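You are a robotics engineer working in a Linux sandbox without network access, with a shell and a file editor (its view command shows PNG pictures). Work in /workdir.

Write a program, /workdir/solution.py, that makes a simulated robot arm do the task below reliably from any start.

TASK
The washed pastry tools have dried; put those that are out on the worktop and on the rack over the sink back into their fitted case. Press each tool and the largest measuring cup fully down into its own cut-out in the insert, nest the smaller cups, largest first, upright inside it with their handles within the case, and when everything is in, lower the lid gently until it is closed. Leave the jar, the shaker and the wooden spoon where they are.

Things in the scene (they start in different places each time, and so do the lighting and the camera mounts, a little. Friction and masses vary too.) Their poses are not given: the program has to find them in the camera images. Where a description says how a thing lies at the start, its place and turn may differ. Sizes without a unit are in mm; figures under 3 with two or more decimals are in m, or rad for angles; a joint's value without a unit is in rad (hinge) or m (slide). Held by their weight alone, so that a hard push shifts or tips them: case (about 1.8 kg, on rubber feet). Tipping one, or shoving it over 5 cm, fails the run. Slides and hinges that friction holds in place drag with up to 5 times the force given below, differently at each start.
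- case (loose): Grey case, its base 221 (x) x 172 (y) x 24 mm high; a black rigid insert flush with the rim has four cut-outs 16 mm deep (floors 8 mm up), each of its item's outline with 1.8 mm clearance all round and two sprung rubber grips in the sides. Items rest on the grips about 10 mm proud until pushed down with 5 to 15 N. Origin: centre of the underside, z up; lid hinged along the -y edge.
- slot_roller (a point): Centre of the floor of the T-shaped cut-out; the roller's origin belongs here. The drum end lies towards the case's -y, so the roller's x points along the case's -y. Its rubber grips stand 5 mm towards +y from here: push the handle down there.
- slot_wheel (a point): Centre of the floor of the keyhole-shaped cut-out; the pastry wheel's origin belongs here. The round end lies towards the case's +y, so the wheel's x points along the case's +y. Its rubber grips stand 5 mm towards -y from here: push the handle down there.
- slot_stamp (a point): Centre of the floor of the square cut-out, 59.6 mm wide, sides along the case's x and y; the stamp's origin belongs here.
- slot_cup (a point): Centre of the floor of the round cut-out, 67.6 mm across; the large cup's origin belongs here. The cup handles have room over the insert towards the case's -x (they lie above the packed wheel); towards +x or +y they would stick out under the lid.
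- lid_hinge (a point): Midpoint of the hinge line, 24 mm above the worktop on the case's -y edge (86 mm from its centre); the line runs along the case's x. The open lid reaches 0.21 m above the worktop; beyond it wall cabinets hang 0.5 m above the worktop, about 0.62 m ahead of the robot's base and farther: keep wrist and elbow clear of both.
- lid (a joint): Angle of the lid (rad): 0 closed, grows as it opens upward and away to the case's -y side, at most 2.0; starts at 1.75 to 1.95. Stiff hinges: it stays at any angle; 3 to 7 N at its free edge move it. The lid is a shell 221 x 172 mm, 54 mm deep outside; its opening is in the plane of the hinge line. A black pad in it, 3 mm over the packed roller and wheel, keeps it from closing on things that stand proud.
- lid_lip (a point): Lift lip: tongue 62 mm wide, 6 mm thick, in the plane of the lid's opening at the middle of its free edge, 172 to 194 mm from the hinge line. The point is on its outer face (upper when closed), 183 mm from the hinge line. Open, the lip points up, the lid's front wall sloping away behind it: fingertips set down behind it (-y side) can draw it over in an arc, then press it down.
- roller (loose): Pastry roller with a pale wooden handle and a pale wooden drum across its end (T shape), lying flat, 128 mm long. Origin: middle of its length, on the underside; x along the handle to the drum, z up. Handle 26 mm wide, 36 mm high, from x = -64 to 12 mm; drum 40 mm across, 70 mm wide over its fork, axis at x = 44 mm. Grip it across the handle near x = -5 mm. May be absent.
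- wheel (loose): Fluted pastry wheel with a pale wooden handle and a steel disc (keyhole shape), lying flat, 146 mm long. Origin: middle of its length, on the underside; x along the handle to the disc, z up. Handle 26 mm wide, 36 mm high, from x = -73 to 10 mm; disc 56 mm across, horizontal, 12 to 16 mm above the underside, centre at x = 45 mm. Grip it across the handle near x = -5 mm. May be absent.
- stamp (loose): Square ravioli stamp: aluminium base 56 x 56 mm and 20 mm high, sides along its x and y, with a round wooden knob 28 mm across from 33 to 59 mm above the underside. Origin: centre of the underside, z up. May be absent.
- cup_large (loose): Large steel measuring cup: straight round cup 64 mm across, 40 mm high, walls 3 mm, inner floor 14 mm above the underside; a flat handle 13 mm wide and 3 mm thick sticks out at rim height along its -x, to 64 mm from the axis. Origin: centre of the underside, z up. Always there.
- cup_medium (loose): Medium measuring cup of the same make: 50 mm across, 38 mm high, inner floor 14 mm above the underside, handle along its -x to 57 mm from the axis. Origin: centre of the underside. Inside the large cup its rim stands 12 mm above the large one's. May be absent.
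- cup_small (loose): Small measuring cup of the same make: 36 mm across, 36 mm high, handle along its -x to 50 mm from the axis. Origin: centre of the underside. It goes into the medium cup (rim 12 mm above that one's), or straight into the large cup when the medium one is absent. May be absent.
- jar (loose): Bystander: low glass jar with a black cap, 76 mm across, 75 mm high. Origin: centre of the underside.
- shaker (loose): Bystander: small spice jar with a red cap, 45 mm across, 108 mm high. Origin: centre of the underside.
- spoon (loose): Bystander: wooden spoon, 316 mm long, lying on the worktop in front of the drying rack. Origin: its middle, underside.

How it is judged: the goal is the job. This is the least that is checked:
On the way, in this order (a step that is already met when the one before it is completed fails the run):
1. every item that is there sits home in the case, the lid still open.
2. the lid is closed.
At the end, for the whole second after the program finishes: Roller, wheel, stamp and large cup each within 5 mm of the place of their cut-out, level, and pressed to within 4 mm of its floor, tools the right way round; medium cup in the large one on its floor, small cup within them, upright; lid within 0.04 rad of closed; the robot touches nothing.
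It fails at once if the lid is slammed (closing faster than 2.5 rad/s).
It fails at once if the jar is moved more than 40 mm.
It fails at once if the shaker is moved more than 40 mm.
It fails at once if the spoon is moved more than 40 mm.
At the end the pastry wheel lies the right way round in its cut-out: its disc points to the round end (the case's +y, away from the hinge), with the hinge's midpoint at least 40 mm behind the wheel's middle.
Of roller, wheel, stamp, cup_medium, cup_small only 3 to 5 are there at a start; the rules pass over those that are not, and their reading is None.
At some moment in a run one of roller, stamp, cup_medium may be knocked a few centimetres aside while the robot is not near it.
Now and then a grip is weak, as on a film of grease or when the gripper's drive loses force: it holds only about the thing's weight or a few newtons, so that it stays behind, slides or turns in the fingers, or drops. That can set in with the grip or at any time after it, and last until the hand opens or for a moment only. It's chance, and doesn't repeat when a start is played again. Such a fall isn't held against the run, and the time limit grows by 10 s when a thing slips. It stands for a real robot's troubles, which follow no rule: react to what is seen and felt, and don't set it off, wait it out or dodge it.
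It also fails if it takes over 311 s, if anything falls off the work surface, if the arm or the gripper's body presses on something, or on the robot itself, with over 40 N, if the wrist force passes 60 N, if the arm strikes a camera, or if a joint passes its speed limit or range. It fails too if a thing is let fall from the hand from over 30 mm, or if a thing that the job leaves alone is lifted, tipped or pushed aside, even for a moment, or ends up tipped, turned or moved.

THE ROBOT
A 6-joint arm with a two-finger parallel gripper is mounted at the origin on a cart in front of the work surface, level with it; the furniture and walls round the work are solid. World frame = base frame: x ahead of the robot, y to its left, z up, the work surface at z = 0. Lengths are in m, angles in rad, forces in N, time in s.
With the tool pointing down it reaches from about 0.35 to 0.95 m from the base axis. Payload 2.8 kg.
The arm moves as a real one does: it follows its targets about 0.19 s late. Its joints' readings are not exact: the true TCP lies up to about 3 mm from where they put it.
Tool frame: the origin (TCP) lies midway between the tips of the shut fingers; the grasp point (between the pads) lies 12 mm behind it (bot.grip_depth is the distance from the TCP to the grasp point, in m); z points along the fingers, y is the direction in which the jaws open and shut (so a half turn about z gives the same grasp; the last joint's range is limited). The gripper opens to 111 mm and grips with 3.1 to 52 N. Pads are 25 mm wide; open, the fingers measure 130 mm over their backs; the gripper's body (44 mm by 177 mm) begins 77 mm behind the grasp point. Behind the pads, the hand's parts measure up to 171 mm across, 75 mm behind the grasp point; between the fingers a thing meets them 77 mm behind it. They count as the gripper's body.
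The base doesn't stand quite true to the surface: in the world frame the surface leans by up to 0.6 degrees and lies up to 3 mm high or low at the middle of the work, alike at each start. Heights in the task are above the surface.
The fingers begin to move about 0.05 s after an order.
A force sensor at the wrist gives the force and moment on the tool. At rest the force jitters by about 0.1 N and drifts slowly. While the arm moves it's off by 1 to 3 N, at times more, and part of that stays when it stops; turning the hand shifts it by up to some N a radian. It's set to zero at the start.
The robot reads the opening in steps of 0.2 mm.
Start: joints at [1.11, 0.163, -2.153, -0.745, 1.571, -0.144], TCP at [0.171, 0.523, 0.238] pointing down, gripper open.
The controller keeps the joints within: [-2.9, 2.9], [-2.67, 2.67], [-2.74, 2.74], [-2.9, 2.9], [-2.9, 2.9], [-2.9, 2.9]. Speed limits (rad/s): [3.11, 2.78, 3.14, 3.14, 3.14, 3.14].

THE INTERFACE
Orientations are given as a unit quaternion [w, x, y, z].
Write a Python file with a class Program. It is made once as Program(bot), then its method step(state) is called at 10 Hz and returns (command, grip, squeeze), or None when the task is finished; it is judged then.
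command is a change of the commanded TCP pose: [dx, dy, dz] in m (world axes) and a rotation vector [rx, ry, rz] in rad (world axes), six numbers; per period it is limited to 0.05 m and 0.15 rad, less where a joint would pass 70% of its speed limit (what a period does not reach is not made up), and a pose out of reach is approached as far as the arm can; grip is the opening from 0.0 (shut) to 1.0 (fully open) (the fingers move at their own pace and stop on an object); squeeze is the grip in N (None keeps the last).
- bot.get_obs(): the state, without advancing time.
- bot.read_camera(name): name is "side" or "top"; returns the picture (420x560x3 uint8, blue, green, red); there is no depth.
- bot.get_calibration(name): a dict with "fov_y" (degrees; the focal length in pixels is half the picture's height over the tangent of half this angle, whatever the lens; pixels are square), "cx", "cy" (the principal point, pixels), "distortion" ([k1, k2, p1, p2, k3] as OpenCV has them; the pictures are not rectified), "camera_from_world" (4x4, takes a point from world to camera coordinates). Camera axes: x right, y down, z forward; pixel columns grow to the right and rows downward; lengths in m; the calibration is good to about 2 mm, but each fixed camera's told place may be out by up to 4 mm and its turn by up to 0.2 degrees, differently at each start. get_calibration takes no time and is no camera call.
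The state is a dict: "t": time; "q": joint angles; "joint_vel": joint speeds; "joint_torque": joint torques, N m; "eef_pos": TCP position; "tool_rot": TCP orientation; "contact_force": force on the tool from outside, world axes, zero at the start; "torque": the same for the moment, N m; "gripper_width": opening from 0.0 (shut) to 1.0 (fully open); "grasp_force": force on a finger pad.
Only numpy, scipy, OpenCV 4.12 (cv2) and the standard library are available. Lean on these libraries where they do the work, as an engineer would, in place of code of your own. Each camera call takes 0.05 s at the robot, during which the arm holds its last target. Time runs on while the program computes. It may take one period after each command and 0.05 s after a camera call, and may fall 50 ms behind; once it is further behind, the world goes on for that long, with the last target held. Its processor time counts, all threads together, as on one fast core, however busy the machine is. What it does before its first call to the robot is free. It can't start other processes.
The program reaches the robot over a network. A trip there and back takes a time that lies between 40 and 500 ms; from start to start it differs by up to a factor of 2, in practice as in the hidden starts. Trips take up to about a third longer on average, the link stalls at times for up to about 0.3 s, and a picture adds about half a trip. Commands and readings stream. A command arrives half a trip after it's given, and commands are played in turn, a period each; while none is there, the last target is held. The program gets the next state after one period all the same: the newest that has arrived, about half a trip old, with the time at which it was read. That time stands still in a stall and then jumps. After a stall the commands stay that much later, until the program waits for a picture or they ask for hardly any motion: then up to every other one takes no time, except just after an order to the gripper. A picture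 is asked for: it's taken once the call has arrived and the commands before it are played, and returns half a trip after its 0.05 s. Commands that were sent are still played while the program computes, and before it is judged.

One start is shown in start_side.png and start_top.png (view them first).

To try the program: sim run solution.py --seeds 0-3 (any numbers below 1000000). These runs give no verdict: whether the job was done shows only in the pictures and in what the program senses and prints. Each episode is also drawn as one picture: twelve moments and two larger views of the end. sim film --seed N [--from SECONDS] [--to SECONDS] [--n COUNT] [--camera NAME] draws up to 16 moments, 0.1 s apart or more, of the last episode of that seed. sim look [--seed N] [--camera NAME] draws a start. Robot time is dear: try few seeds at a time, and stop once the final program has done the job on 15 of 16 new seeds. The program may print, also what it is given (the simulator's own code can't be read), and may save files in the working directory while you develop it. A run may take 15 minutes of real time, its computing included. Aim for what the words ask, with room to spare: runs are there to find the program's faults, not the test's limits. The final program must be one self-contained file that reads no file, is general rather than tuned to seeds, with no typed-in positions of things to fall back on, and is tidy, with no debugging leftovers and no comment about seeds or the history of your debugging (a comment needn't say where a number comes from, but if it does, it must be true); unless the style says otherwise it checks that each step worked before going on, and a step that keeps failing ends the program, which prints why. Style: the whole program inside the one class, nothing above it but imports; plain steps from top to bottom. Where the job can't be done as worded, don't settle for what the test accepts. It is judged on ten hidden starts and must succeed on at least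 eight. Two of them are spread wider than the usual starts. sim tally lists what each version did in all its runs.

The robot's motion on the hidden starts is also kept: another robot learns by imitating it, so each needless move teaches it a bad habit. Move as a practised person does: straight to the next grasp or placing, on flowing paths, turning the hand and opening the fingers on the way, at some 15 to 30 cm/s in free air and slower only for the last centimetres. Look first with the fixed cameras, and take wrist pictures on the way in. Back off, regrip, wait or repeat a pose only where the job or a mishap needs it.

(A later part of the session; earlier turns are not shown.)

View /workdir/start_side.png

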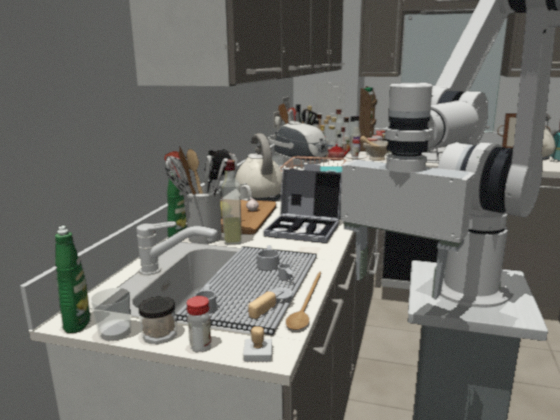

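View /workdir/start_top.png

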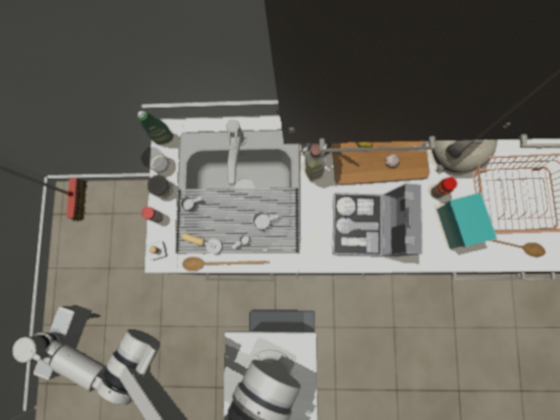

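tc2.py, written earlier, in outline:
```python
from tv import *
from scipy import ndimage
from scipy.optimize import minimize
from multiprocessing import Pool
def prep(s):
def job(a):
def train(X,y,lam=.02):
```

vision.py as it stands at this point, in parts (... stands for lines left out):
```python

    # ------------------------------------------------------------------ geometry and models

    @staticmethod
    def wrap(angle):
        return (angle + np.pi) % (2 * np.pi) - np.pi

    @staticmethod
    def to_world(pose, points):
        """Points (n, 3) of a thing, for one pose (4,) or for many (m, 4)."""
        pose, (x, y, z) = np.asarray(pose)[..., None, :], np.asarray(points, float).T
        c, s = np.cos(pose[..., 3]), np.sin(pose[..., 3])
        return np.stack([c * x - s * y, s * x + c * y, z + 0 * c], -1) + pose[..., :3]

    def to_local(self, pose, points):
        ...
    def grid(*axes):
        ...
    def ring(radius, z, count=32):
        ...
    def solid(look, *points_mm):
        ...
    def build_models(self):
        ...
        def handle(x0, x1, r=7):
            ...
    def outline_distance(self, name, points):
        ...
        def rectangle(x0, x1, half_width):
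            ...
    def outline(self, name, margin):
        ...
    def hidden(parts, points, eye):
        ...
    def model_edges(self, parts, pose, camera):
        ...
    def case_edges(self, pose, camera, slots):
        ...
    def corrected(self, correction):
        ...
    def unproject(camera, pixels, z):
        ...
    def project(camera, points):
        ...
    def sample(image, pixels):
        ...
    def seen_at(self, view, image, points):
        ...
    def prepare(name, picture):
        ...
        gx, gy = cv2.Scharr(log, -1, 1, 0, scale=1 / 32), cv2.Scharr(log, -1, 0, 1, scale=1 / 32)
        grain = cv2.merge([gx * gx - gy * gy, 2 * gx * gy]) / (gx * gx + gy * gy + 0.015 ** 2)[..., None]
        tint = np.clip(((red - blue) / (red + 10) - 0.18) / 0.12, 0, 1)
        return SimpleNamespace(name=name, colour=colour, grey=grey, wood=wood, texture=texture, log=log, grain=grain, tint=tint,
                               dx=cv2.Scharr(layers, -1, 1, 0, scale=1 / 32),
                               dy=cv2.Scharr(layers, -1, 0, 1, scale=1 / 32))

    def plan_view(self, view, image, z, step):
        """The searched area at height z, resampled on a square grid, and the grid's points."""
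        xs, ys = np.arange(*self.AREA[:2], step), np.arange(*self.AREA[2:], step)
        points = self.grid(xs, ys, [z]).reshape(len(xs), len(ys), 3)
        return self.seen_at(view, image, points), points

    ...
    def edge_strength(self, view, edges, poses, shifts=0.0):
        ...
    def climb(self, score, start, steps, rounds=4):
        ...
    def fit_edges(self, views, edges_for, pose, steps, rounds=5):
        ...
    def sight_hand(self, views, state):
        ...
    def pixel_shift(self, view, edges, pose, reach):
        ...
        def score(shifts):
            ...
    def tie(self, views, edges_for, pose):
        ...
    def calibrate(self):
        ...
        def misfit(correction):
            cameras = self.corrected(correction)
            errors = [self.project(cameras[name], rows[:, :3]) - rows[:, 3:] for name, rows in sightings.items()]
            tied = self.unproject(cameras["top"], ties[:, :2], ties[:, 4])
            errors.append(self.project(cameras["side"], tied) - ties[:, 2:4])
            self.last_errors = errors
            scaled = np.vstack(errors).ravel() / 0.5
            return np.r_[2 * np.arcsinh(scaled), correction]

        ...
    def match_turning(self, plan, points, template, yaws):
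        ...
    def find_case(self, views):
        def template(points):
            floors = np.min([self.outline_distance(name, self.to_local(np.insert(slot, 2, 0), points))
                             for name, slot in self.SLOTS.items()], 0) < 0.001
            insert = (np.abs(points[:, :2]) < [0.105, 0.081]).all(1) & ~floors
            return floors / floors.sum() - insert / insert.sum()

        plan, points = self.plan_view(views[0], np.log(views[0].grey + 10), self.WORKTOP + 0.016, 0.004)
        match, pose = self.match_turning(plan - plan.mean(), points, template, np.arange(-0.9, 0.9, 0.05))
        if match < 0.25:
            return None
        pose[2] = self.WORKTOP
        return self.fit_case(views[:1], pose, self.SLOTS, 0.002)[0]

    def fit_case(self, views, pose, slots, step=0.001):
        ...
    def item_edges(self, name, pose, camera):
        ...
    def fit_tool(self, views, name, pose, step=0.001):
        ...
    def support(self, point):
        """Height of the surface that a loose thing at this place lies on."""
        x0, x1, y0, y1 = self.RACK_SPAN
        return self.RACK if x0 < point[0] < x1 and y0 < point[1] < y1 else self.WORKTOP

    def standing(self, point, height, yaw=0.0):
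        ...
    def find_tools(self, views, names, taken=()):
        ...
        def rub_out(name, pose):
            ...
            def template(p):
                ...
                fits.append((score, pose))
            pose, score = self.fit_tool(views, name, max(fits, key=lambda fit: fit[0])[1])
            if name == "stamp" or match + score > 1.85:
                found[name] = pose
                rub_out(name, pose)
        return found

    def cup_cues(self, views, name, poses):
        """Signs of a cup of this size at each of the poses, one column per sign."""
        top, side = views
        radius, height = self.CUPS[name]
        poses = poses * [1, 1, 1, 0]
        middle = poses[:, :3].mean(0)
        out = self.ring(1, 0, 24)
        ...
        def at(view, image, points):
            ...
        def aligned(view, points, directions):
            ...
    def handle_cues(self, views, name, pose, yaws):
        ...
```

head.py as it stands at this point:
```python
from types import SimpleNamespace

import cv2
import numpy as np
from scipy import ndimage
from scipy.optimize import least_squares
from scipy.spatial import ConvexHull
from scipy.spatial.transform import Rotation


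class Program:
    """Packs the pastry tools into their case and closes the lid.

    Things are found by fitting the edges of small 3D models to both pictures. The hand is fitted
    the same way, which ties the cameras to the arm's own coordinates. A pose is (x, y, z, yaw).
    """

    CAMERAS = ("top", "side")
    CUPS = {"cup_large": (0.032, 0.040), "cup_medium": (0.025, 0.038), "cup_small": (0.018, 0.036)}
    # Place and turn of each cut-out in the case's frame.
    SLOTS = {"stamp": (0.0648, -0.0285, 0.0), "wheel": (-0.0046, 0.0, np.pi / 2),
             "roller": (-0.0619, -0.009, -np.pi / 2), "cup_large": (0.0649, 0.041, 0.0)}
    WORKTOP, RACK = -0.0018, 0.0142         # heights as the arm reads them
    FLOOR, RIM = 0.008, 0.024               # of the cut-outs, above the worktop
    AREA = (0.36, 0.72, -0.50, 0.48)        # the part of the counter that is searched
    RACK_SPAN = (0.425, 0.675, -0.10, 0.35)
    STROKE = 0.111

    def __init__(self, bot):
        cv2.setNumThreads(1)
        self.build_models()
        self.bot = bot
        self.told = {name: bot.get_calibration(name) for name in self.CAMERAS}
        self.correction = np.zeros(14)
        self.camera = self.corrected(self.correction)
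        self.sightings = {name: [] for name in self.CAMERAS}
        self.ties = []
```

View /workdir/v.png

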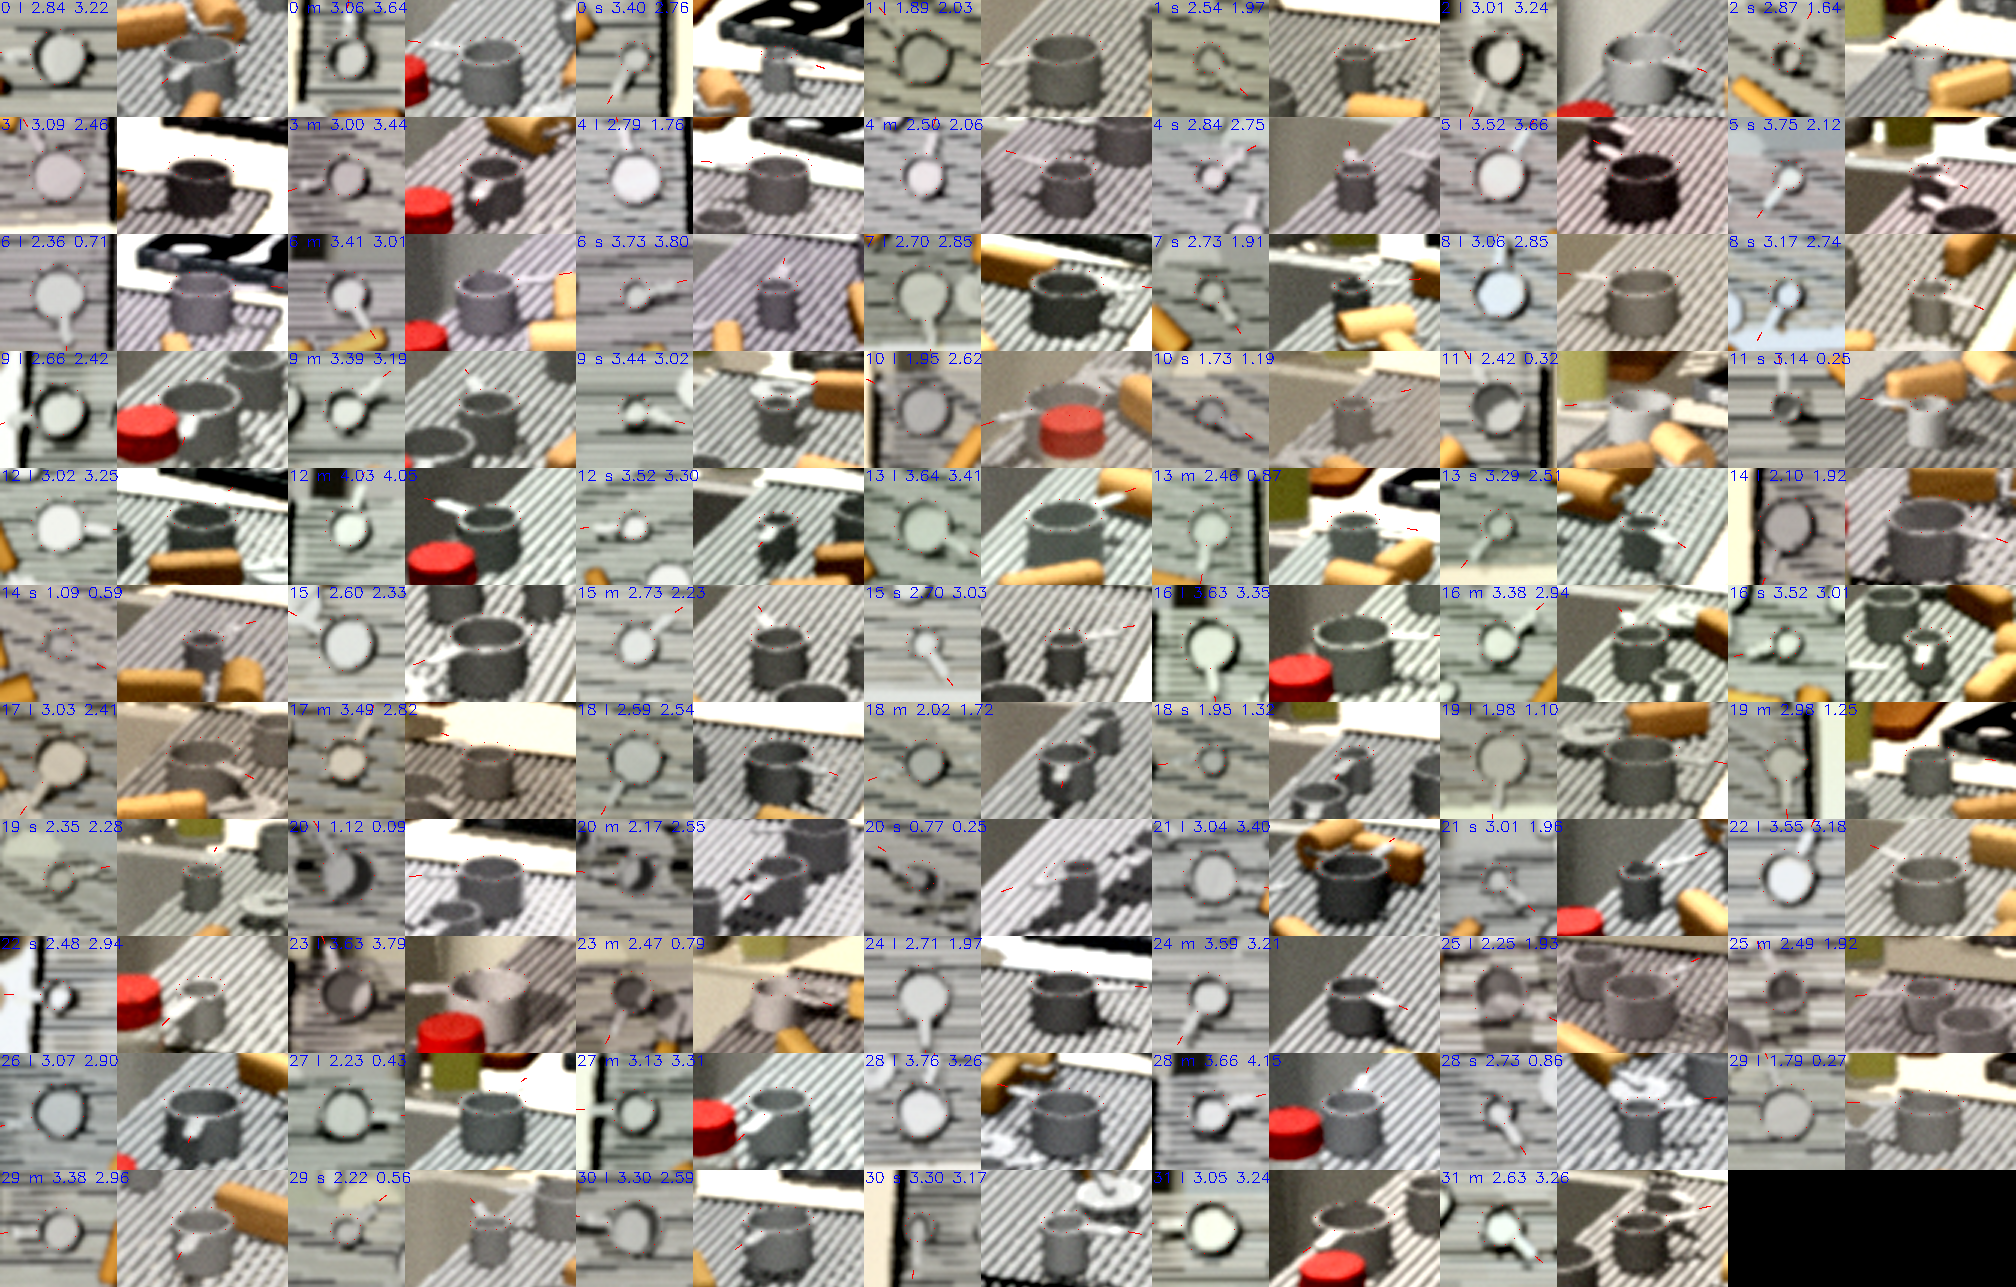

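```bash
cd /workdir; cat > th2.py <<'E'
from tc2 import *
from scipy.special import logsumexp
HH,HN=pickle.load(open('data/h.pkl','rb'));X=np.array([np.roll(h[2],2-h[3],0) for h in HH])
for sel in (list(range(12)),[0,2,4,6,8,10],[0,2,4,6,8,10,11],[0,2,3,4,6,8,9,10]):
    F=lambda w:(logsumexp(X[...,sel]@w,1)-logsumexp((X[...,sel]@w)[:,:5],1)).sum()+.02*w@w
    w=minimize(F,np.ones(len(sel))).x;v=X[...,sel]@w;print([HN[i] for i in sel],w,np.sort(v[:,:5].max(1)-v[:,9:68].max(1))[:5])
rows,LAB,N=pickle.load(open('data/cups2.pkl','rb'));Y=np.arange(36)*np.pi/18
Wh=np.array([1,0,1.3,0,.8,0,.8,0,1.3,0,.8,0]);hs=np.zeros(len(rows));keep=np.ones(len(rows),bool)
for s in range(32):
    p,V,f=prep(s)
    for i,r in enumerate(rows):
        if r[0]==s: hs[i]=(p.handle_cues(V,r[2],r[3],Y)@Wh).max()/3
X=np.c_[[r[4] for r in rows],hs];N=N+['handle'];y=np.array([r[1] for r in rows]);sd=np.array([r[0] for r in rows])
far=np.array([min(np.linalg.norm(r[3]-q) for q in LAB[r[0]].values())>.05 for r in rows])
base='al-0.007 alrim ring ringo frontvert rimnear rimfar alfar foot beside size'
for names in (base,base+' handle',base+' handle sides',base+' handle sides front al0.0035 al-0.0035',' '.join(N)):
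    sel=[N.index(n) for n in names.split()];v=np.zeros(len(y))
    for f in range(8):
        w,_=train(X[sd%8!=f][:,sel],y[sd%8!=f],.2);v[sd%8==f]=X[sd%8==f][:,sel]@w[:-1]+w[-1]
    print(names,train(X[:,sel],y,.2)[0].round(1),'\n',np.sort(v[y>0])[:6],np.sort(v[y==0])[::-1][:4],np.sort(v[far])[::-1][:8])
E
python3 th2.py
```

```text
['topridge', 'topridge2', 'topal', 'topvar', 'topbright', 'topwhite', 'sideridge', 'sideridge2', 'sideal', 'sidevar', 'sidebright', 'sidewhite'] [ 3.15  2.89  2.93  0.88  3.18 -0.    2.02  2.92  4.16  0.41  1.59 -0.8 ] [1.6  1.94 2.66 2.83 3.01]
['topridge', 'topal', 'topbright', 'sideridge', 'sideal', 'sidebright'] [5.55 2.95 5.07 4.41 4.42 1.83] [1.45 1.63 1.79 2.06 2.38]
['topridge', 'topal', 'topbright', 'sideridge', 'sideal', 'sidebright', 'sidewhite'] [ 5.55  2.94  5.02  4.41  4.39  1.85 -0.69] [1.44 1.64 1.81 2.11 2.36]
['topridge', 'topal', 'topvar', 'topbright', 'sideridge', 'sideal', 'sidevar', 'sidebright'] [ 5.54  2.95  0.02  5.06  4.45  4.41 -0.2   1.73] [1.43 1.65 1.83 2.02 2.37]
al-0.007 alrim ring ringo frontvert rimnear rimfar alfar foot beside size [  3.3   5.5   2.4   5.8  -4.6   3.6   1.6   4.1   2.2   2.   -2.  -11.3] 
 [-6.27 -1.17 -0.68  0.51  0.79  0.83] [ 1.25  1.25 -0.47 -0.58] [-1.06 -1.16 -1.4  -1.45 -1.57 -1.71 -1.78 -1.88]
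al-0.007 alrim ring ringo frontvert rimnear rimfar alfar foot beside size handle [  3.2   5.4   2.2   5.8  -4.5   3.5   1.6   4.1   2.2   2.   -1.9   0.4 -11.7] 
 [-6.75 -1.22 -1.15  0.57  0.85  0.92] [ 1.32  1.32 -0.51 -0.62] [-1.09 -1.19 -1.37 -1.41 -1.42 -1.53 -1.78 -1.78]
al-0.007 alrim ring ringo frontvert rimnear rimfar alfar foot beside size handle sides [  3.    5.2   2.2   5.7  -4.    3.3   1.5   4.1   2.1   1.7  -2.    0.7   1.6 -11.7] 
 [-6.87 -1.2  -0.42  0.57  0.66  0.84] [ 1.14  1.14 -0.16 -0.16] [-1.19 -1.22 -1.54 -1.54 -1.69 -1.7  -1.94 -2.08]
al-0.007 alrim ring ringo frontvert rimnear rimfar alfar foot beside size handle sides front al0.0035 al-0.0035 [  2.3   4.4   2.1   6.   -3.3   3.2   1.4   4.1   2.    2.1  -2.1   0.6   1.6  -1.    0.5   2.2 -11.8] 
 [-6.97 -1.27 -0.18  0.53  0.68  0.71] [2.01 2.01 0.43 0.43] [-1.34 -1.37 -1.74 -1.78 -1.8  -1.93 -2.   -2.03]
ring ring2 ringo al-0.007 al-0.0035 al0 al0.0035 al0.007 alrim floorgrain tint front fronttint frontvert frontbright inside beside sides rimnear rimfar alnear alfar foot size handle [  2.1   1.3   5.5   2.1   1.9   1.    1.4  -2.1   4.4  -1.8  -1.2  -1.6  -0.9  -2.8  -0.2   0.1   1.6   1.8   3.1   1.5  -0.8   3.7   2.1  -1.8   0.7 -10.9] 
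 [-7.34 -1.6  -0.78  0.28  0.54  0.97] [2.74 2.74 0.55 0.55] [-1.27 -1.37 -1.43 -1.76 -2.01 -2.04 -2.19 -2.2 ]
```

```bash
cd /workdir; cp vision.py vision_train.py; python3 - <<'E'
s=open('vision.py').read()
s=s[:s.index("    def cup_cues")]+'''    def aligned(self, view, pixels, along):
        """From -1 to 1: how well the picture's grain at the pixels runs in the given directions."""
        twice = 2 * np.arctan2(along[..., 1], along[..., 0])
        grain = self.sample(view.grain, pixels)
        return -grain[..., 0] * np.cos(twice) - grain[..., 1] * np.sin(twice)

    def over_rack(self, view, image, percentile):
        x0, x1, y0, y1 = self.RACK_SPAN
        spots = self.grid(np.linspace(x0 + 0.02, x1 - 0.02, 23), np.linspace(y0 + 0.02, y1 - 0.05, 12), [self.RACK])
        return np.percentile(self.seen_at(view, image, spots), percentile)

    def cup_cues(self, view, name, poses):
        """Signs of a cup of this size at each of some nearby poses, one column per sign."""
        radius, height = self.CUPS[name]
        camera, middle = self.camera[view.name], poses[:, :3].mean(0)
        out, up = self.ring(1, 0, 24), np.array([0, 0, 1.0])
        around = np.cross(up, out)
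        moved = (self.project(camera, poses[:, :3] + up * 0.025) - self.project(camera, middle + up * 0.025))[:, None]

        def at(image, points):
            return self.sample(image, self.project(camera, middle + points) + moved)

        def edge(points, directions):
            pixels = self.project(camera, middle + points)
            along = self.project(camera, middle + points + 0.001 * directions) - pixels
            return self.aligned(view, pixels + moved, along).mean(1)

        if view.name == "top":      # a dark ring of wall, with round edges inside it
            lean = out @ (camera.eye - middle) / camera.eye[2]
            wall = radius + np.where(lean > 0, lean * height / 2, lean * (height - 0.014) / 2 - 0.003)
            wall = out * wall[:, None] + up * height
            inner, dark, outer = (at(view.log, wall + d * out) for d in (-0.007, 0, 0.007))
            return np.c_[edge(wall - 0.007 * out, around), edge(out * (radius - 0.004) + up * height, around),
                         np.tanh((inner + outer - 2 * dark) / 0.25).mean(1), np.tanh((outer - dark) / 0.1).mean(1)]

        # From the side: an even wall under a bright rim, with the rack's bars beside it.
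        toward = (camera.eye - middle) * [1, 1, 0] / np.linalg.norm((camera.eye - middle)[:2])
        across = np.cross(up, toward)
        near, far = out @ toward > 0.2, out @ toward < -0.2
        a, z = self.grid(np.linspace(0.005 - radius, radius - 0.005, 7), np.linspace(0.005, height - 0.008, 4)).T
        wall = np.outer(a, across) + np.outer(np.sqrt(radius ** 2 - a ** 2), toward) + np.outer(z, up)
        uneven = np.tanh(np.abs(np.diff(at(view.log, wall).reshape(-1, 7, 4))) / 0.06).mean((1, 2))
        a, z = self.grid([-1, 1], np.linspace(0.006, height - 0.004, 6)).T
        flank, lift = np.outer(a, across), np.outer(z, up)
        barred, beside = (np.clip(at(view.texture, points) / view.bars, 0.3, 1).mean(1)
                          for points in (wall, flank * (radius + 0.004) + lift))
        circle = out * (radius - 0.0015) + up * height
        under, rim, over = (at(view.log, circle + d * up) for d in (-0.004, 0, 0.004))
        return np.c_[uneven, barred, beside, np.tanh((2 * rim - under - over) / 0.1)[:, near].mean(1),
                     np.tanh((rim - under) / 0.06)[:, far].mean(1), edge(circle[far] - 0.0025 * up, around[far]),
                     edge(out[near] * radius, around[near]), edge(flank * (radius - 0.001) + lift, up)]

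    def cup_score(self, views, name, poses):
        """Log odds of a cup at each pose."""
        weights = {"top": [3.0, 5.2, 2.2, 5.7], "side": [-3.3, -1.0, 1.9, 3.3, 1.5, 4.1, 2.1, 1.6]}
        return sum(self.cup_cues(v, name, poses) @ weights[v.name] for v in views) - 11 - 60 * self.CUPS[name][0]

    def fit_cup(self, views, name, pose):
        return self.climb(lambda poses: self.cup_score(views, name, poses), pose, (0.0015, 0.0015, 0, 0))

    def handle_yaw(self, views, name, pose):
        """A cup's turn, from the bright strip of its handle."""
        radius, height = self.CUPS[name]
        poses = pose * [1, 1, 1, 0] + self.grid([0], [0], [0], np.arange(-np.pi, np.pi, 0.05))
        line = self.grid(-radius - np.linspace(0.005, 0.028, 9), [0], [height])
        score = 0
        for view in views:
            middle, border = (self.project(self.camera[view.name], self.to_world(poses, line + [0, y, 0]))
                              for y in (0, 0.0065))
            along = middle[:, -1:] - middle[:, :1]
            normal = along[..., ::-1] * [1, -1] / np.linalg.norm(along, axis=-1, keepdims=True)
            half = np.abs(((border - middle) * normal).sum(-1, keepdims=True))
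            left, strip, right = (self.sample(view.log, middle + k * (half + 1.5) * normal) for k in (-1, 0, 1))
            edges = sum(self.aligned(view, middle + k * (half + 0.3) * normal, along) for k in (-1, 1))
            bright = np.clip(strip - self.over_rack(view, view.log, 75), -0.2, 0.1)
            score = score + (np.tanh((2 * strip - left - right) / 0.25) + 0.4 * edges + 3.5 * bright).mean(1)
        return poses[score.argmax(), 3]

    def find_cups(self, views, names, area=None):
        """(pose, log odds) of the likeliest place for each cup, no two in one place."""
        x0, x1, y0, y1 = area or self.RACK_SPAN
        tile = self.grid(np.arange(15) / 300, np.arange(15) / 300, [0], [0]) - [0.0233, 0.0233, 0, 0]
        middles = self.grid(np.arange(x0 + 0.025, x1, 0.05), np.arange(y0 + 0.025, y1, 0.05))
        tiles = [tile + [x, y, self.support([x, y]), 0] for x, y in middles]
        poses, fits = np.vstack(tiles), []
        for name in names:
            scores = np.concatenate([self.cup_score(views, name, t) for t in tiles])
            for _ in range(3):
                best = poses[scores.argmax()]
                fits.append((name, *self.fit_cup(views, name, best)))
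                scores[np.linalg.norm(poses - best, axis=1) < 0.03] = -np.inf
        found = {}
        for name, pose, score in sorted(fits, key=lambda fit: -fit[2]):
            if name not in found and all(np.linalg.norm((pose - p)[:2]) > 0.04 for p, _ in found.values()):
                found[name] = (np.r_[pose[:2], self.support(pose), self.handle_yaw(views, name, pose)], score)
        return found

    def lid_angle(self, views, angles):
        """The one of the angles at which the lid's shell fits the pictures best."""
        shell = self.grid([-110.5, 110.5], [0, 172], [0, 54])
        scores = []
        for angle in angles:
            lid = [self.solid("plain", Rotation.from_euler("x", angle).apply(shell) + [0, -86, 24])]
            scores.append(sum(self.edge_strength(v, self.model_edges(lid, self.case, v.name), self.case) for v in views))
        return angles[np.argmax(scores)]
'''
import re
s=re.sub(r" *self\.dbg\.append.*\n","",s).replace("            self.last_errors = errors\n","").replace("rough_","barred")
a=s.index("    @staticmethod\n    def prepare");b=s.index("    def plan_view")
s=s[:a]+'''    def prepare(self, name, picture):
        """A picture's brightness, woodenness, gradients, grain direction and amount of fine texture."""
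        blue, green, red = cv2.split(picture.astype(np.float32))
        grey = (blue + green + red) / 3
        view = SimpleNamespace(name=name, log=np.log(grey + 10))
        view.wood = np.clip(((red - blue) / (red + 10) - 0.18) / 0.12, 0, 1) * (green > 0.6 * red)
        view.dx, view.dy, gx, gy = (cv2.Scharr(image, -1, k, 1 - k, scale=1 / 32)
                                    for image in (cv2.merge([blue, green, red, red - blue]), view.log) for k in (1, 0))
        view.grain = cv2.merge([gx * gx - gy * gy, 2 * gx * gy]) / (gx * gx + gy * gy + 0.015 ** 2)[..., None]
        view.texture = cv2.GaussianBlur(np.abs(cv2.Laplacian(cv2.GaussianBlur(grey, (0, 0), 0.5), -1)), (0, 0), 0.8)
        view.bars = self.over_rack(view, view.texture, 50)
        return view

'''+s[b:]
s=s.replace("np.log(views[0].grey + 10), self.WORKTOP + 0.016","views[0].log, 0.014").replace("pose[2] = self.WORKTOP","pose[2] = self.worktop(pose)")
s=s.replace('''        return self.RACK if x0 < point[0] < x1 and y0 < point[1] < y1 else self.WORKTOP
''','''        return self.worktop(point) + self.RACK * (x0 < point[0] < x1 and y0 < point[1] < y1)

    @staticmethod
    def worktop(point):
        """Height of the slightly leaning worktop as the arm reads it."""
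        return -0.0037 + 0.0037 * point[0] + 0.0008 * point[1]
''')
open('vision.py','w').write(s)
h=open('head.py').read()
h=h.replace("    WORKTOP, RACK = -0.0018, 0.0142         # heights as the arm reads them\n","    RACK = 0.016\n")
h=h.replace("    STROKE = 0.111\n",'''    STROKE = 0.111
    TAP = (0.648, 0.122, 0.146)
    # Where each item is gripped: place along it, height of the fingertips, width.
    GRIPS = {"stamp": (0.0, 0.034, 0.028), "wheel": (-0.006, 0.019, 0.026), "roller": (-0.005, 0.019, 0.026),
             "cup_large": (0.0, 0.022, 0.064), "cup_medium": (0.0, 0.0285, 0.050), "cup_small": (0.0, 0.027, 0.036)}
    CLEAR = 0.085
    HOLD, PRESS = 14.0, 28.0
''')
h+='''        self.state = self.goal = self.case = self.first_views = self.views = None
        self.bias = np.zeros(5)
        self.opening, self.squeeze = self.STROKE, self.HOLD
        self.loose, self.packed = {}, {}
        self.job = self.pack_and_close()

    def step(self, state):
        self.state = state
        try:
            return next(self.job, None)
        except RuntimeError as reason:
            print(f"Stopped: {reason}")
            return None
'''
open('head.py','w').write(h)
E
cat > task.py <<'E'

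    # ------------------------------------------------------------------ the job

    def pack_and_close(self):
        self.goal = self.hand_pose()
        self.survey()
        for name in ("stamp", "roller", "wheel", *self.CUPS):
            yield from self.pack(name)
        yield from self.close_lid()

    def survey(self):
        """First look: line the cameras up with the hand and each other, and find the case."""
        views = self.first_views = self.views = self.look()
        self.sight_hand(views, self.state)
        self.calibrate()
        self.case = self.find_case(views)
        if self.case is None:
            raise RuntimeError("the open case is not in view")
        self.tie(views, lambda pose, camera: self.case_edges(pose, camera, self.SLOTS), self.case)
        self.calibrate()
        self.loose = self.find_tools(views, ("roller", "wheel", "stamp"))
        for name, pose in self.loose.items():
            self.tie(views, lambda p, camera: self.item_edges(name, p, camera), pose)
        self.calibrate()

    def locate(self, name):
        """Update what lies about from the last pictures; the item's pose, or None if it is not there."""
        if name in self.CUPS:
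            cups = self.find_cups(self.views, [n for n in self.CUPS if n not in self.packed])
            self.note('cups', {n: round(float(c[1]), 1) for n, c in cups.items()})
            self.loose = {n: pose for n, (pose, odds) in cups.items() if odds > -2.5 or n == "cup_large"}
        elif self.views is not self.first_views:
            self.loose = self.find_tools(self.views, [n for n in self.loose if n not in self.packed], self.packed.items())
        return self.loose.get(name)

    def pack(self, name):
        for attempt in range(4):
            pose = self.locate(name)
            if pose is None:
                return
            grasp, home_yaw = self.choose_grasp(name, pose)
            self.note(name, pose, grasp)
            held = yield from self.pick(name, pose, grasp)
            if held is not None and (yield from self.place(name, held, home_yaw)):
                return
            raise RuntimeError('fail')
        raise RuntimeError(f"the {name} could not be packed")

    def home(self, name, yaw):
        """The pose in the case where an item belongs, given its turn there."""
        if name in self.SLOTS:
            place = self.to_world(self.case, [[*self.SLOTS[name][:2], 0]])[0]
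            return np.r_[place[:2], self.worktop(place) + self.FLOOR, self.case[3] + yaw]
        return np.r_[self.packed[self.outer_cup()][:3] + [0, 0, 0.014], self.case[3] + yaw]

    def outer_cup(self):
        return [name for name in self.CUPS if name in self.packed][-1]

    def choose_grasp(self, name, pose):
        """The hand's pose on an item and the item's turn in the case: clear of obstacles, with least turning."""
        along, height, width = self.GRIPS[name]
        centre = self.to_world(pose, [[along, 0, height]])[0]
        if name == "stamp":
            skews, home_yaws = np.arange(8) * np.pi / 8, np.arange(4) * np.pi / 2
        elif name in self.CUPS:
            skews, home_yaws = [-0.5, -0.25, 0, 0.25, 0.5], [0.1]
        else:
            skews, home_yaws = [0], [self.SLOTS[name][2]]
        reach = width / 2 + 0.012
        fingers = self.grid([-0.0125, 0, 0.0125], [-reach - 0.009, -reach, reach, reach + 0.009], [0])
        body = self.grid([-0.022, 0, 0.022], np.linspace(-0.0885, 0.0885, 13), [-0.085])
        options = []
        for skew, half_turns, tilt, home_yaw in self.grid(skews, range(-3, 3), [0, -0.2, 0.2, -0.4, 0.4], home_yaws):
            grasp = np.r_[centre, self.wrap(pose[3]) + skew + half_turns * np.pi, tilt]
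            if abs(self.wrist_angle(grasp)) > 2.7:
                continue
            turn = self.orientation(grasp)
            grasp[:3] += 0.008 * (turn.apply([0, 0, 1]) + [0, 0, 1])
            release = self.home(name, home_yaw + skew + half_turns * np.pi)
            release[3] += self.wrist_angle(release) - self.wrap(self.wrist_angle(release))
            if abs(self.wrist_angle(release)) > 2.7:
                continue
            gaps = [self.tap_distance(turn.apply(body) + grasp[:3]).min() - 0.012]
            gaps += [self.item_distance(other, place, turn.apply(fingers) + grasp[:3]).min() - 0.004
                     for other, place in self.loose.items() if other != name]
            over_case = self.orientation(np.r_[release, tilt]).apply(np.r_[body, body * [1, 1, 2.1]])
            _, y, z = self.to_local(self.case, over_case + release[:3] + [0, 0, height]).T
            gaps.append((y + 0.086 + 0.17 * (z - self.RIM)).min() - 0.02)
            cost = (abs(grasp[3] - self.goal[3]) + abs(release[3] - grasp[3]) + 25 * abs(tilt)
                    + 8 * abs(skew) * (name in self.CUPS) - 2000 * np.minimum(gaps, 0).sum())
            options.append((cost, grasp, release[3] - grasp[3] + pose[3] - self.case[3]))
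        return min(options, key=lambda option: option[0])[1:]

    def tap_distance(self, points):
        x, y, z = (points - self.TAP).T
        return np.maximum(np.hypot(np.minimum(x - 0.014, 0), y) - 0.014, z)

    def item_distance(self, name, pose, points):
        """Level distance of points from an item, a cup's handle included."""
        local = self.to_local(pose, points)
        distance = self.outline_distance(name, local)
        if name in self.CUPS:
            handle = np.maximum(np.abs(local[:, 0] + self.CUPS[name][0] + 0.016) - 0.016, np.abs(local[:, 1]) - 0.0065)
            distance = np.minimum(distance, handle)
        return distance

    def pick(self, name, pose, grasp):
        """Grip an item; returns its pose relative to the hand, or None if it was not caught."""
        width = self.GRIPS[name][2]
        self.squeeze = self.HOLD
        yield from self.travel(grasp, self.CLEAR + 0.01, opening=width + 0.024)
        yield from self.settle(0.003)
        self.opening = 0.0
        yield from self.wait_for_fingers()
        self.note('width', self.state["gripper_width"] * self.STROKE)
        if not self.holding(name):
            return None
        self.sight_hand(self.look(), self.state)
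        self.calibrate()
        refit = self.fit_cup if name in self.CUPS else self.fit_tool
        refined, hand = refit(self.views, name, pose)[0], self.hand_pose()
        # The jaws centre the item, and turn a handle into line with them.
        yaw = refined[3] - hand[3] if name == "stamp" else pose[3] - grasp[3]
        self.note('held', self.to_local(hand, [refined[:3]])[0] * 1000, yaw)
        return np.r_[self.to_local(hand, [refined[:3]])[0] * [1, 0, 1], yaw]

    def holding(self, name):
        return abs(self.state["gripper_width"] * self.STROKE - self.GRIPS[name][2]) < 0.004

    def hand_for(self, pose, held):
        """The hand's pose that brings the held item to a pose."""
        yaw = pose[3] - held[3]
        return np.r_[self.to_world(np.r_[pose[:3], yaw], [-held[:3]])[0], yaw, self.goal[4]]

    def place(self, name, held, home_yaw):
        up = np.eye(5)[2]
        depth = self.RIM - self.FLOOR if name in self.SLOTS else self.CUPS[self.outer_cup()][1] - 0.014
        seat = self.hand_for(self.home(name, home_yaw), held)
        yield from self.travel(seat + (depth + 0.006) * up, self.CLEAR - held[2])
        yield from self.settle()
        if not self.holding(name):
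            return False
        self.sight_hand(self.look(), self.state)
        self.calibrate()
        self.case = self.fit_case(self.first_views, self.case, self.SLOTS)[0]
        self.note('case', self.case * 1000)
        seat = self.hand_for(self.home(name, home_yaw), held)
        self.trim()
        zero = self.wrench()
        seat = yield from self.find_opening(name, held, seat, depth, zero)
        if seat is None:
            return False
        yield from self.probe(name, zero)
        if name in self.SLOTS:
            self.squeeze = self.PRESS
        limit = 22 if name in self.SLOTS else 2
        hit = yield from self.feel_down(seat[2] + 0.0012, 0.015, limit, zero)
        if hit is None:
            hit = yield from self.feel_down(seat[2] - 0.002, 0.002, limit, zero)
        hand = self.hand_pose()
        self.note('seat', (hand - seat) * 1000, hit)
        self.packed[name] = np.r_[self.to_world(hand[:4], [held[:3]])[0, :2], self.home(name, home_yaw)[2:]]
        self.opening = self.GRIPS[name][2] + 0.010
        yield from self.hold(1)
        self.views = self.look()
        return True

    def find_opening(self, name, held, seat, depth, zero):
        """Lower the item past the rim. Where it catches, the place of the contact tells which way to shift."""
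        up = np.eye(5)[2]
        play = 0.0018 if name in self.SLOTS else self.CUPS[self.outer_cup()][0] - 0.003 - self.CUPS[name][0]
        border, _ = self.outline(name, 0.0)
        spread = np.array([0.7 * play + 0.001] * 2 + [0, {"stamp": 0.06, "roller": 0.012, "wheel": 0.012}.get(name, 0)])
        guesses = np.random.default_rng(0).standard_t(4, (1500, 4)) * spread
        belief = np.ones(len(guesses))
        aimed = np.r_[self.to_world(seat[:4], [held[:3]])[0], seat[3] + held[3]]

        def caught(shift, openings, points=border):
            apart = shift - openings
            return self.outline_distance(name, self.to_world(apart, points)) > play

        shift = np.zeros(4)
        for _ in range(10):
            pose = np.r_[self.to_world(aimed, [shift[:3]])[0], aimed[3] + shift[3]]
            seat = self.hand_for(pose, held)
            yield from self.glide(seat + (depth + 0.0015) * up, 0.02)
            hit = yield from self.feel_down(seat[2] + depth - 0.003, 0.004, 2.5, zero)
            if hit is None:
                return seat
            touch = self.to_local(pose, [self.contact_point(hit, pose[2] + depth)])[0]
            self.note('caught', shift * 1000, touch * 1000, hit, (self.hand_pose() - seat)[2] - depth)
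            yield from self.glide(seat + (depth + 0.0015) * up, 0.02)
            over = caught(shift, guesses)
            near = np.where(over, np.linalg.norm((border - touch)[:, :2], axis=1), 1).min(1)
            middle = over @ border / np.maximum(over.sum(1, keepdims=True), 1)
            miss = np.minimum(near, np.linalg.norm((middle - touch)[:, :2], axis=1))
            belief *= np.where(over.any(1), np.exp(-(miss / 0.015) ** 2 / 2) + 0.03, 0.002)
            likely = guesses[np.searchsorted(belief.cumsum(), (np.arange(60) + 0.5) / 60 * belief.sum())]
            shift = max([likely.mean(0), *likely], key=lambda s: (~caught(s, likely).any(1)).sum())
        return None

    def close_lid(self):
        angle = self.lid_angle(self.first_views, np.arange(1.66, 2.03, 0.02))
        self.note('lid', angle)
        yaw = self.case[3] + np.pi * round((self.goal[3] - self.case[3]) / np.pi)
        if abs(self.wrist_angle(np.r_[self.case[:3] - [0, 0.1, 0], yaw])) > 2.6:
            yaw = self.case[3]

        def on_lip(a, off=0.0):
            r, n = 0.186, 0.006 + off
            y, z = r * np.cos(a) - n * np.sin(a) - 0.006 * np.sin(a), r * np.sin(a) + n * np.cos(a)
            return np.r_[self.to_world(self.case, [[0, y - 0.086, z + self.RIM]])[0], yaw, 0]

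        yield from self.travel(on_lip(angle, 0.012), 0.245, opening=0.0, overlap=0.2)
        zero = self.wrench()
        for a in np.r_[np.arange(angle + 0.06, 0.1, -0.04)]:
            yield self.command(on_lip(a))
        yield from self.settle()
        self.look()
        hit = yield from self.feel_down(self.case[2] + 0.020, 0.003, 15, zero)
        self.note('lid down', self.hand_pose()[2] - self.case[2], hit)
        yield from self.glide(self.goal + [0, 0.02, 0.1, 0, 0], 0.15)
        yield from self.settle()

    # ------------------------------------------------------------------ the arm

    @staticmethod
    def orientation(pose):
        """A hand pose is (x, y, z, yaw, tilt): fingers down, then tilted about the jaws' axis."""
        return Rotation.from_euler("ZYX", [pose[3], pose[4], np.pi])

    @staticmethod
    def wrist_angle(pose):
        """The last joint's angle for an upright hand pose."""
        return np.arctan2(pose[1], pose[0]) - np.arcsin(0.079 / np.hypot(pose[0], pose[1])) - pose[3]

    def hand_pose(self):
        yaw, tilt, _ = Rotation.from_quat(self.state["tool_rot"], scalar_first=True).as_euler("ZYX")
        rough = self.state["q"][0] - self.state["q"][5]
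        return np.r_[self.state["eef_pos"], rough + self.wrap(yaw - rough), tilt]

    def wrench(self):
        return np.r_[self.state["contact_force"], self.state["torque"]]

    def contact_point(self, wrench, z):
        """Where the line of a force felt at the wrist sensor crosses the height z."""
        force, moment = wrench[:3], wrench[3:]
        sensor = self.state["eef_pos"] - 0.2 * self.orientation(self.goal).apply([0, 0, 1])
        nearest = sensor + np.cross(force, moment) / (force @ force)
        return nearest + force * (z - nearest[2]) / force[2]

    def look(self, cameras=CAMERAS):
        views = [self.prepare(name, self.bot.read_camera(name)) for name in cameras]
        self.state = self.bot.get_obs()
        return views

    def command(self, goal):
        turn = (self.orientation(goal) * self.orientation(self.goal).inv()).as_rotvec()
        change, self.goal = np.r_[goal[:3] - self.goal[:3], turn], np.array(goal)
        return change, self.opening / self.STROKE, self.squeeze

    def trim(self):
        """Reckon further moves from where the resting hand really is."""
        self.goal[:4] = self.hand_pose()[:4]

    def hold(self, periods):
        for _ in range(periods):
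            yield self.command(self.goal)

    def settle(self, within=0.002):
        for _ in range(15):
            near = np.linalg.norm(self.state["eef_pos"] - self.goal[:3]) < within
            if near and np.abs(self.state["joint_vel"]).max() < (0.01 if within < 0.003 else 1):
                return
            yield self.command(self.goal)

    def wait_for_fingers(self):
        yield from self.hold(3)
        for _ in range(20):
            before = self.state
            yield self.command(self.goal)
            still = abs(self.state["gripper_width"] - before["gripper_width"]) < 0.003
            if self.state["t"] > before["t"] and still and (self.state["grasp_force"] > 0.2 or self.state["gripper_width"] < 0.1):
                return

    @staticmethod
    def ease(share):
        share = np.clip(share, 0, 1)
        return share * share * (3 - 2 * share)

    def glide(self, goal, speed):
        start = self.goal
        periods = int(10 * max(np.linalg.norm((goal - start)[:3]) / speed, abs(goal[3] - start[3]) / 0.9)) + 1
        for k in range(1, periods + 1):
            yield self.command(start + (goal - start) * self.ease(k / periods))

    def travel(self, goal, height, opening=None, overlap=0.4):
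        """Rise to a height, cross over and come down on the goal, in one arch."""
        start = self.goal
        change = goal - start
        height = max(height, start[2], goal[2])
        rise, fall = (0.35 + (height - z) / 0.25 for z in (start[2], goal[2]))
        cross = 0.3 + max(np.linalg.norm(change[:2]) / 0.24, np.linalg.norm(change[3:]) / 0.95)
        set_off = rise * (1 - overlap)
        sink = set_off + cross - fall * overlap
        passes_bottle = (start[1] + 0.15) * (goal[1] + 0.15) < 0
        bow = max(0, (start[0] + goal[0]) / 2 - 0.555) * passes_bottle
        for t in np.arange(0.1, sink + fall + 0.1, 0.1):
            share = self.ease((t - set_off) / cross)
            pose = start + share * change
            pose[0] -= bow * np.sin(np.pi * share)
            pose[2] = start[2] + (height - start[2]) * self.ease(t / rise) - (height - goal[2]) * self.ease((t - sink) / fall)
            if opening is not None and t > rise:
                self.opening = opening
            yield self.command(pose)

    def feel_down(self, z, speed, limit, zero):
        """Go down to z. If the upward force passes the limit first, stop there and return the wrench."""
        for _ in range(int((self.goal[2] - z) / speed * 10) + 4):
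            felt = self.wrench() - zero
            if felt[2] > limit:
                yield self.command(np.r_[self.goal[:2], self.state["eef_pos"][2], self.goal[3:]])
                return felt
            yield self.command(np.r_[self.goal[:2], max(z, self.goal[2] - speed / 10), self.goal[3:]])
        return None
E
cat > devtail.py <<'E'


Base = Program
import pickle, time
np.set_printoptions(suppress=True, precision=3, linewidth=200)
class Program(Base):
    PROBE = True
    def __init__(s, bot):
        s.D = dict(log=[], pics=[], notes=[]); s.fn = 'data/r_%d.pkl' % time.time_ns()
        super().__init__(bot); s.f = open(s.fn, 'wb'); s.put('cal', s.told)
    def put(s, k, v):
        pickle.dump((k, v), s.f); s.f.flush()
    def note(s, *a):
        print('%.1f' % s.state['t'], *a); s.put('note', (s.state['t'],) + a)
    def prepare(s, name, picture):
        s.put('pic', dict(name=name, img=picture, st=s.bot.get_obs(), corr=s.correction, packed=dict(s.packed), loose=dict(s.loose), case=s.case))
        return super().prepare(name, picture)
    def step(s, st):
        r = super().step(st); s.put('log', dict(st, goal=s.goal.copy(), op=s.opening, sq=s.squeeze)); return r
    def probe(s, name, zero):
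        if not s.PROBE or name not in s.SLOTS: return
        yield from s.hold(3)
        g0 = s.goal.copy(); p0 = s.state['eef_pos'].copy(); out = []
        for k in (0, 2, 1, 3):
            a = s.case[3] + k * np.pi / 2; d = np.array([np.cos(a), np.sin(a), 0, 0, 0]); z = s.wrench()
            for i in range(30):
                yield s.command(g0 + d * i * .0002)
                if (s.wrench() - z)[:3] @ d[:3] < -1.2: break
            out.append((s.state['eef_pos'] - p0) @ d[:3] * 1e3)
            yield s.command(g0); yield from s.hold(6)
        s.note('PROBE', name, np.round(out, 1), 'centre', round((out[0] - out[1]) / 2, 1), round((out[2] - out[3]) / 2, 1), 'track', (p0 - g0[:3]) * 1e3)
E
cat > go.sh <<'E'
#!/bin/bash
cat head.py task.py vision.py devtail.py > dev.py
for s in "$@"; do sim run dev.py --seeds $s; mv data/r_* data/run$s.pkl; done
E
cat >> cm.py <<'E'
def run(s):
    f=open(f'data/run{s}.pkl','rb');D={'log':[],'pic':[],'note':[],'cal':[]}
    while 1:
        try: k,v=pickle.load(f)
        except Exception: break
        D[k].append(v)
    D['cal']=D['cal'][0];return D
E
chmod +x go.sh; time ./go.sh 0
```

```text
seed 0: stopped at 63.98 s: the force at the wrist passed 60 N (63.98 s, 0.87 s of it while the program computed)
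  peaks (forces smoothed over 0.04 s; joint_speed as a share of its limit): {'wrist_N': 61.18, 'joint_speed': 0.37}
  printed:
    0.3 stamp [ 0.41   0.391 -0.002  0.463] [0.41  0.391 0.032 1.641 0.   ]
    4.2 width 0.02763495854361932
    4.5 held [ -2.257   1.057 -34.723] -1.1857913355547167
    9.4 case [ 502.688 -275.312   -2.059 -283.75 ]
    19.3 PROBE stamp [ 1.8  2.2  2.7 -1.9] centre -0.2 2.3 track [-0.385  0.097 -0.657]
    21.1 seat [-1.047  0.927 -0.097  0.003 -2.413] [ 1.137  5.85  23.56   1.188 -0.108 -0.119]
    21.5 roller [0.578 0.04  0.014 3.718] [0.583 0.043 0.033 0.577 0.   ]
    25.2 width 0.025866321196827687
    25.6 held [ -4.868   0.143 -18.769] 3.141592653589793
    29.5 case [ 502.625 -273.25    -2.059 -280.625]
    39.7 PROBE roller [ 5.   0.6  2.  -1.2] centre 2.2 1.6 track [-0.482  0.406 -0.276]
    42.4 seat [ 0.485 -0.184 -0.432  0.402 -0.591] [-1.812  5.889 22.075  0.95   0.493 -0.107]
    42.9 wheel [0.48  0.28  0.014 1.652] [0.48  0.274 0.033 1.652 0.   ]
    47.3 width 0.025866321196827687
    47.7 held [  5.813   0.838 -19.861] 0.0
    52.0 case [ 502.75  -273.187   -2.059 -280.625]
    63.4 PROBE wheel [ 3.8 -3.7  0.6 -0.8] centre 3.7 0.7 track [-0.256  0.097 -0.617]
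    63.9 seat [ 4.055 -0.727 11.962  1.58   0.935] [-12.506  12.153  29.523   2.289   2.515  -0.411]
seed 0 drawn, picture: /workdir/pics/film_37_0.png
1 run

real	1m12.028s
user	0m0.039s
sys	0m0.004s
```

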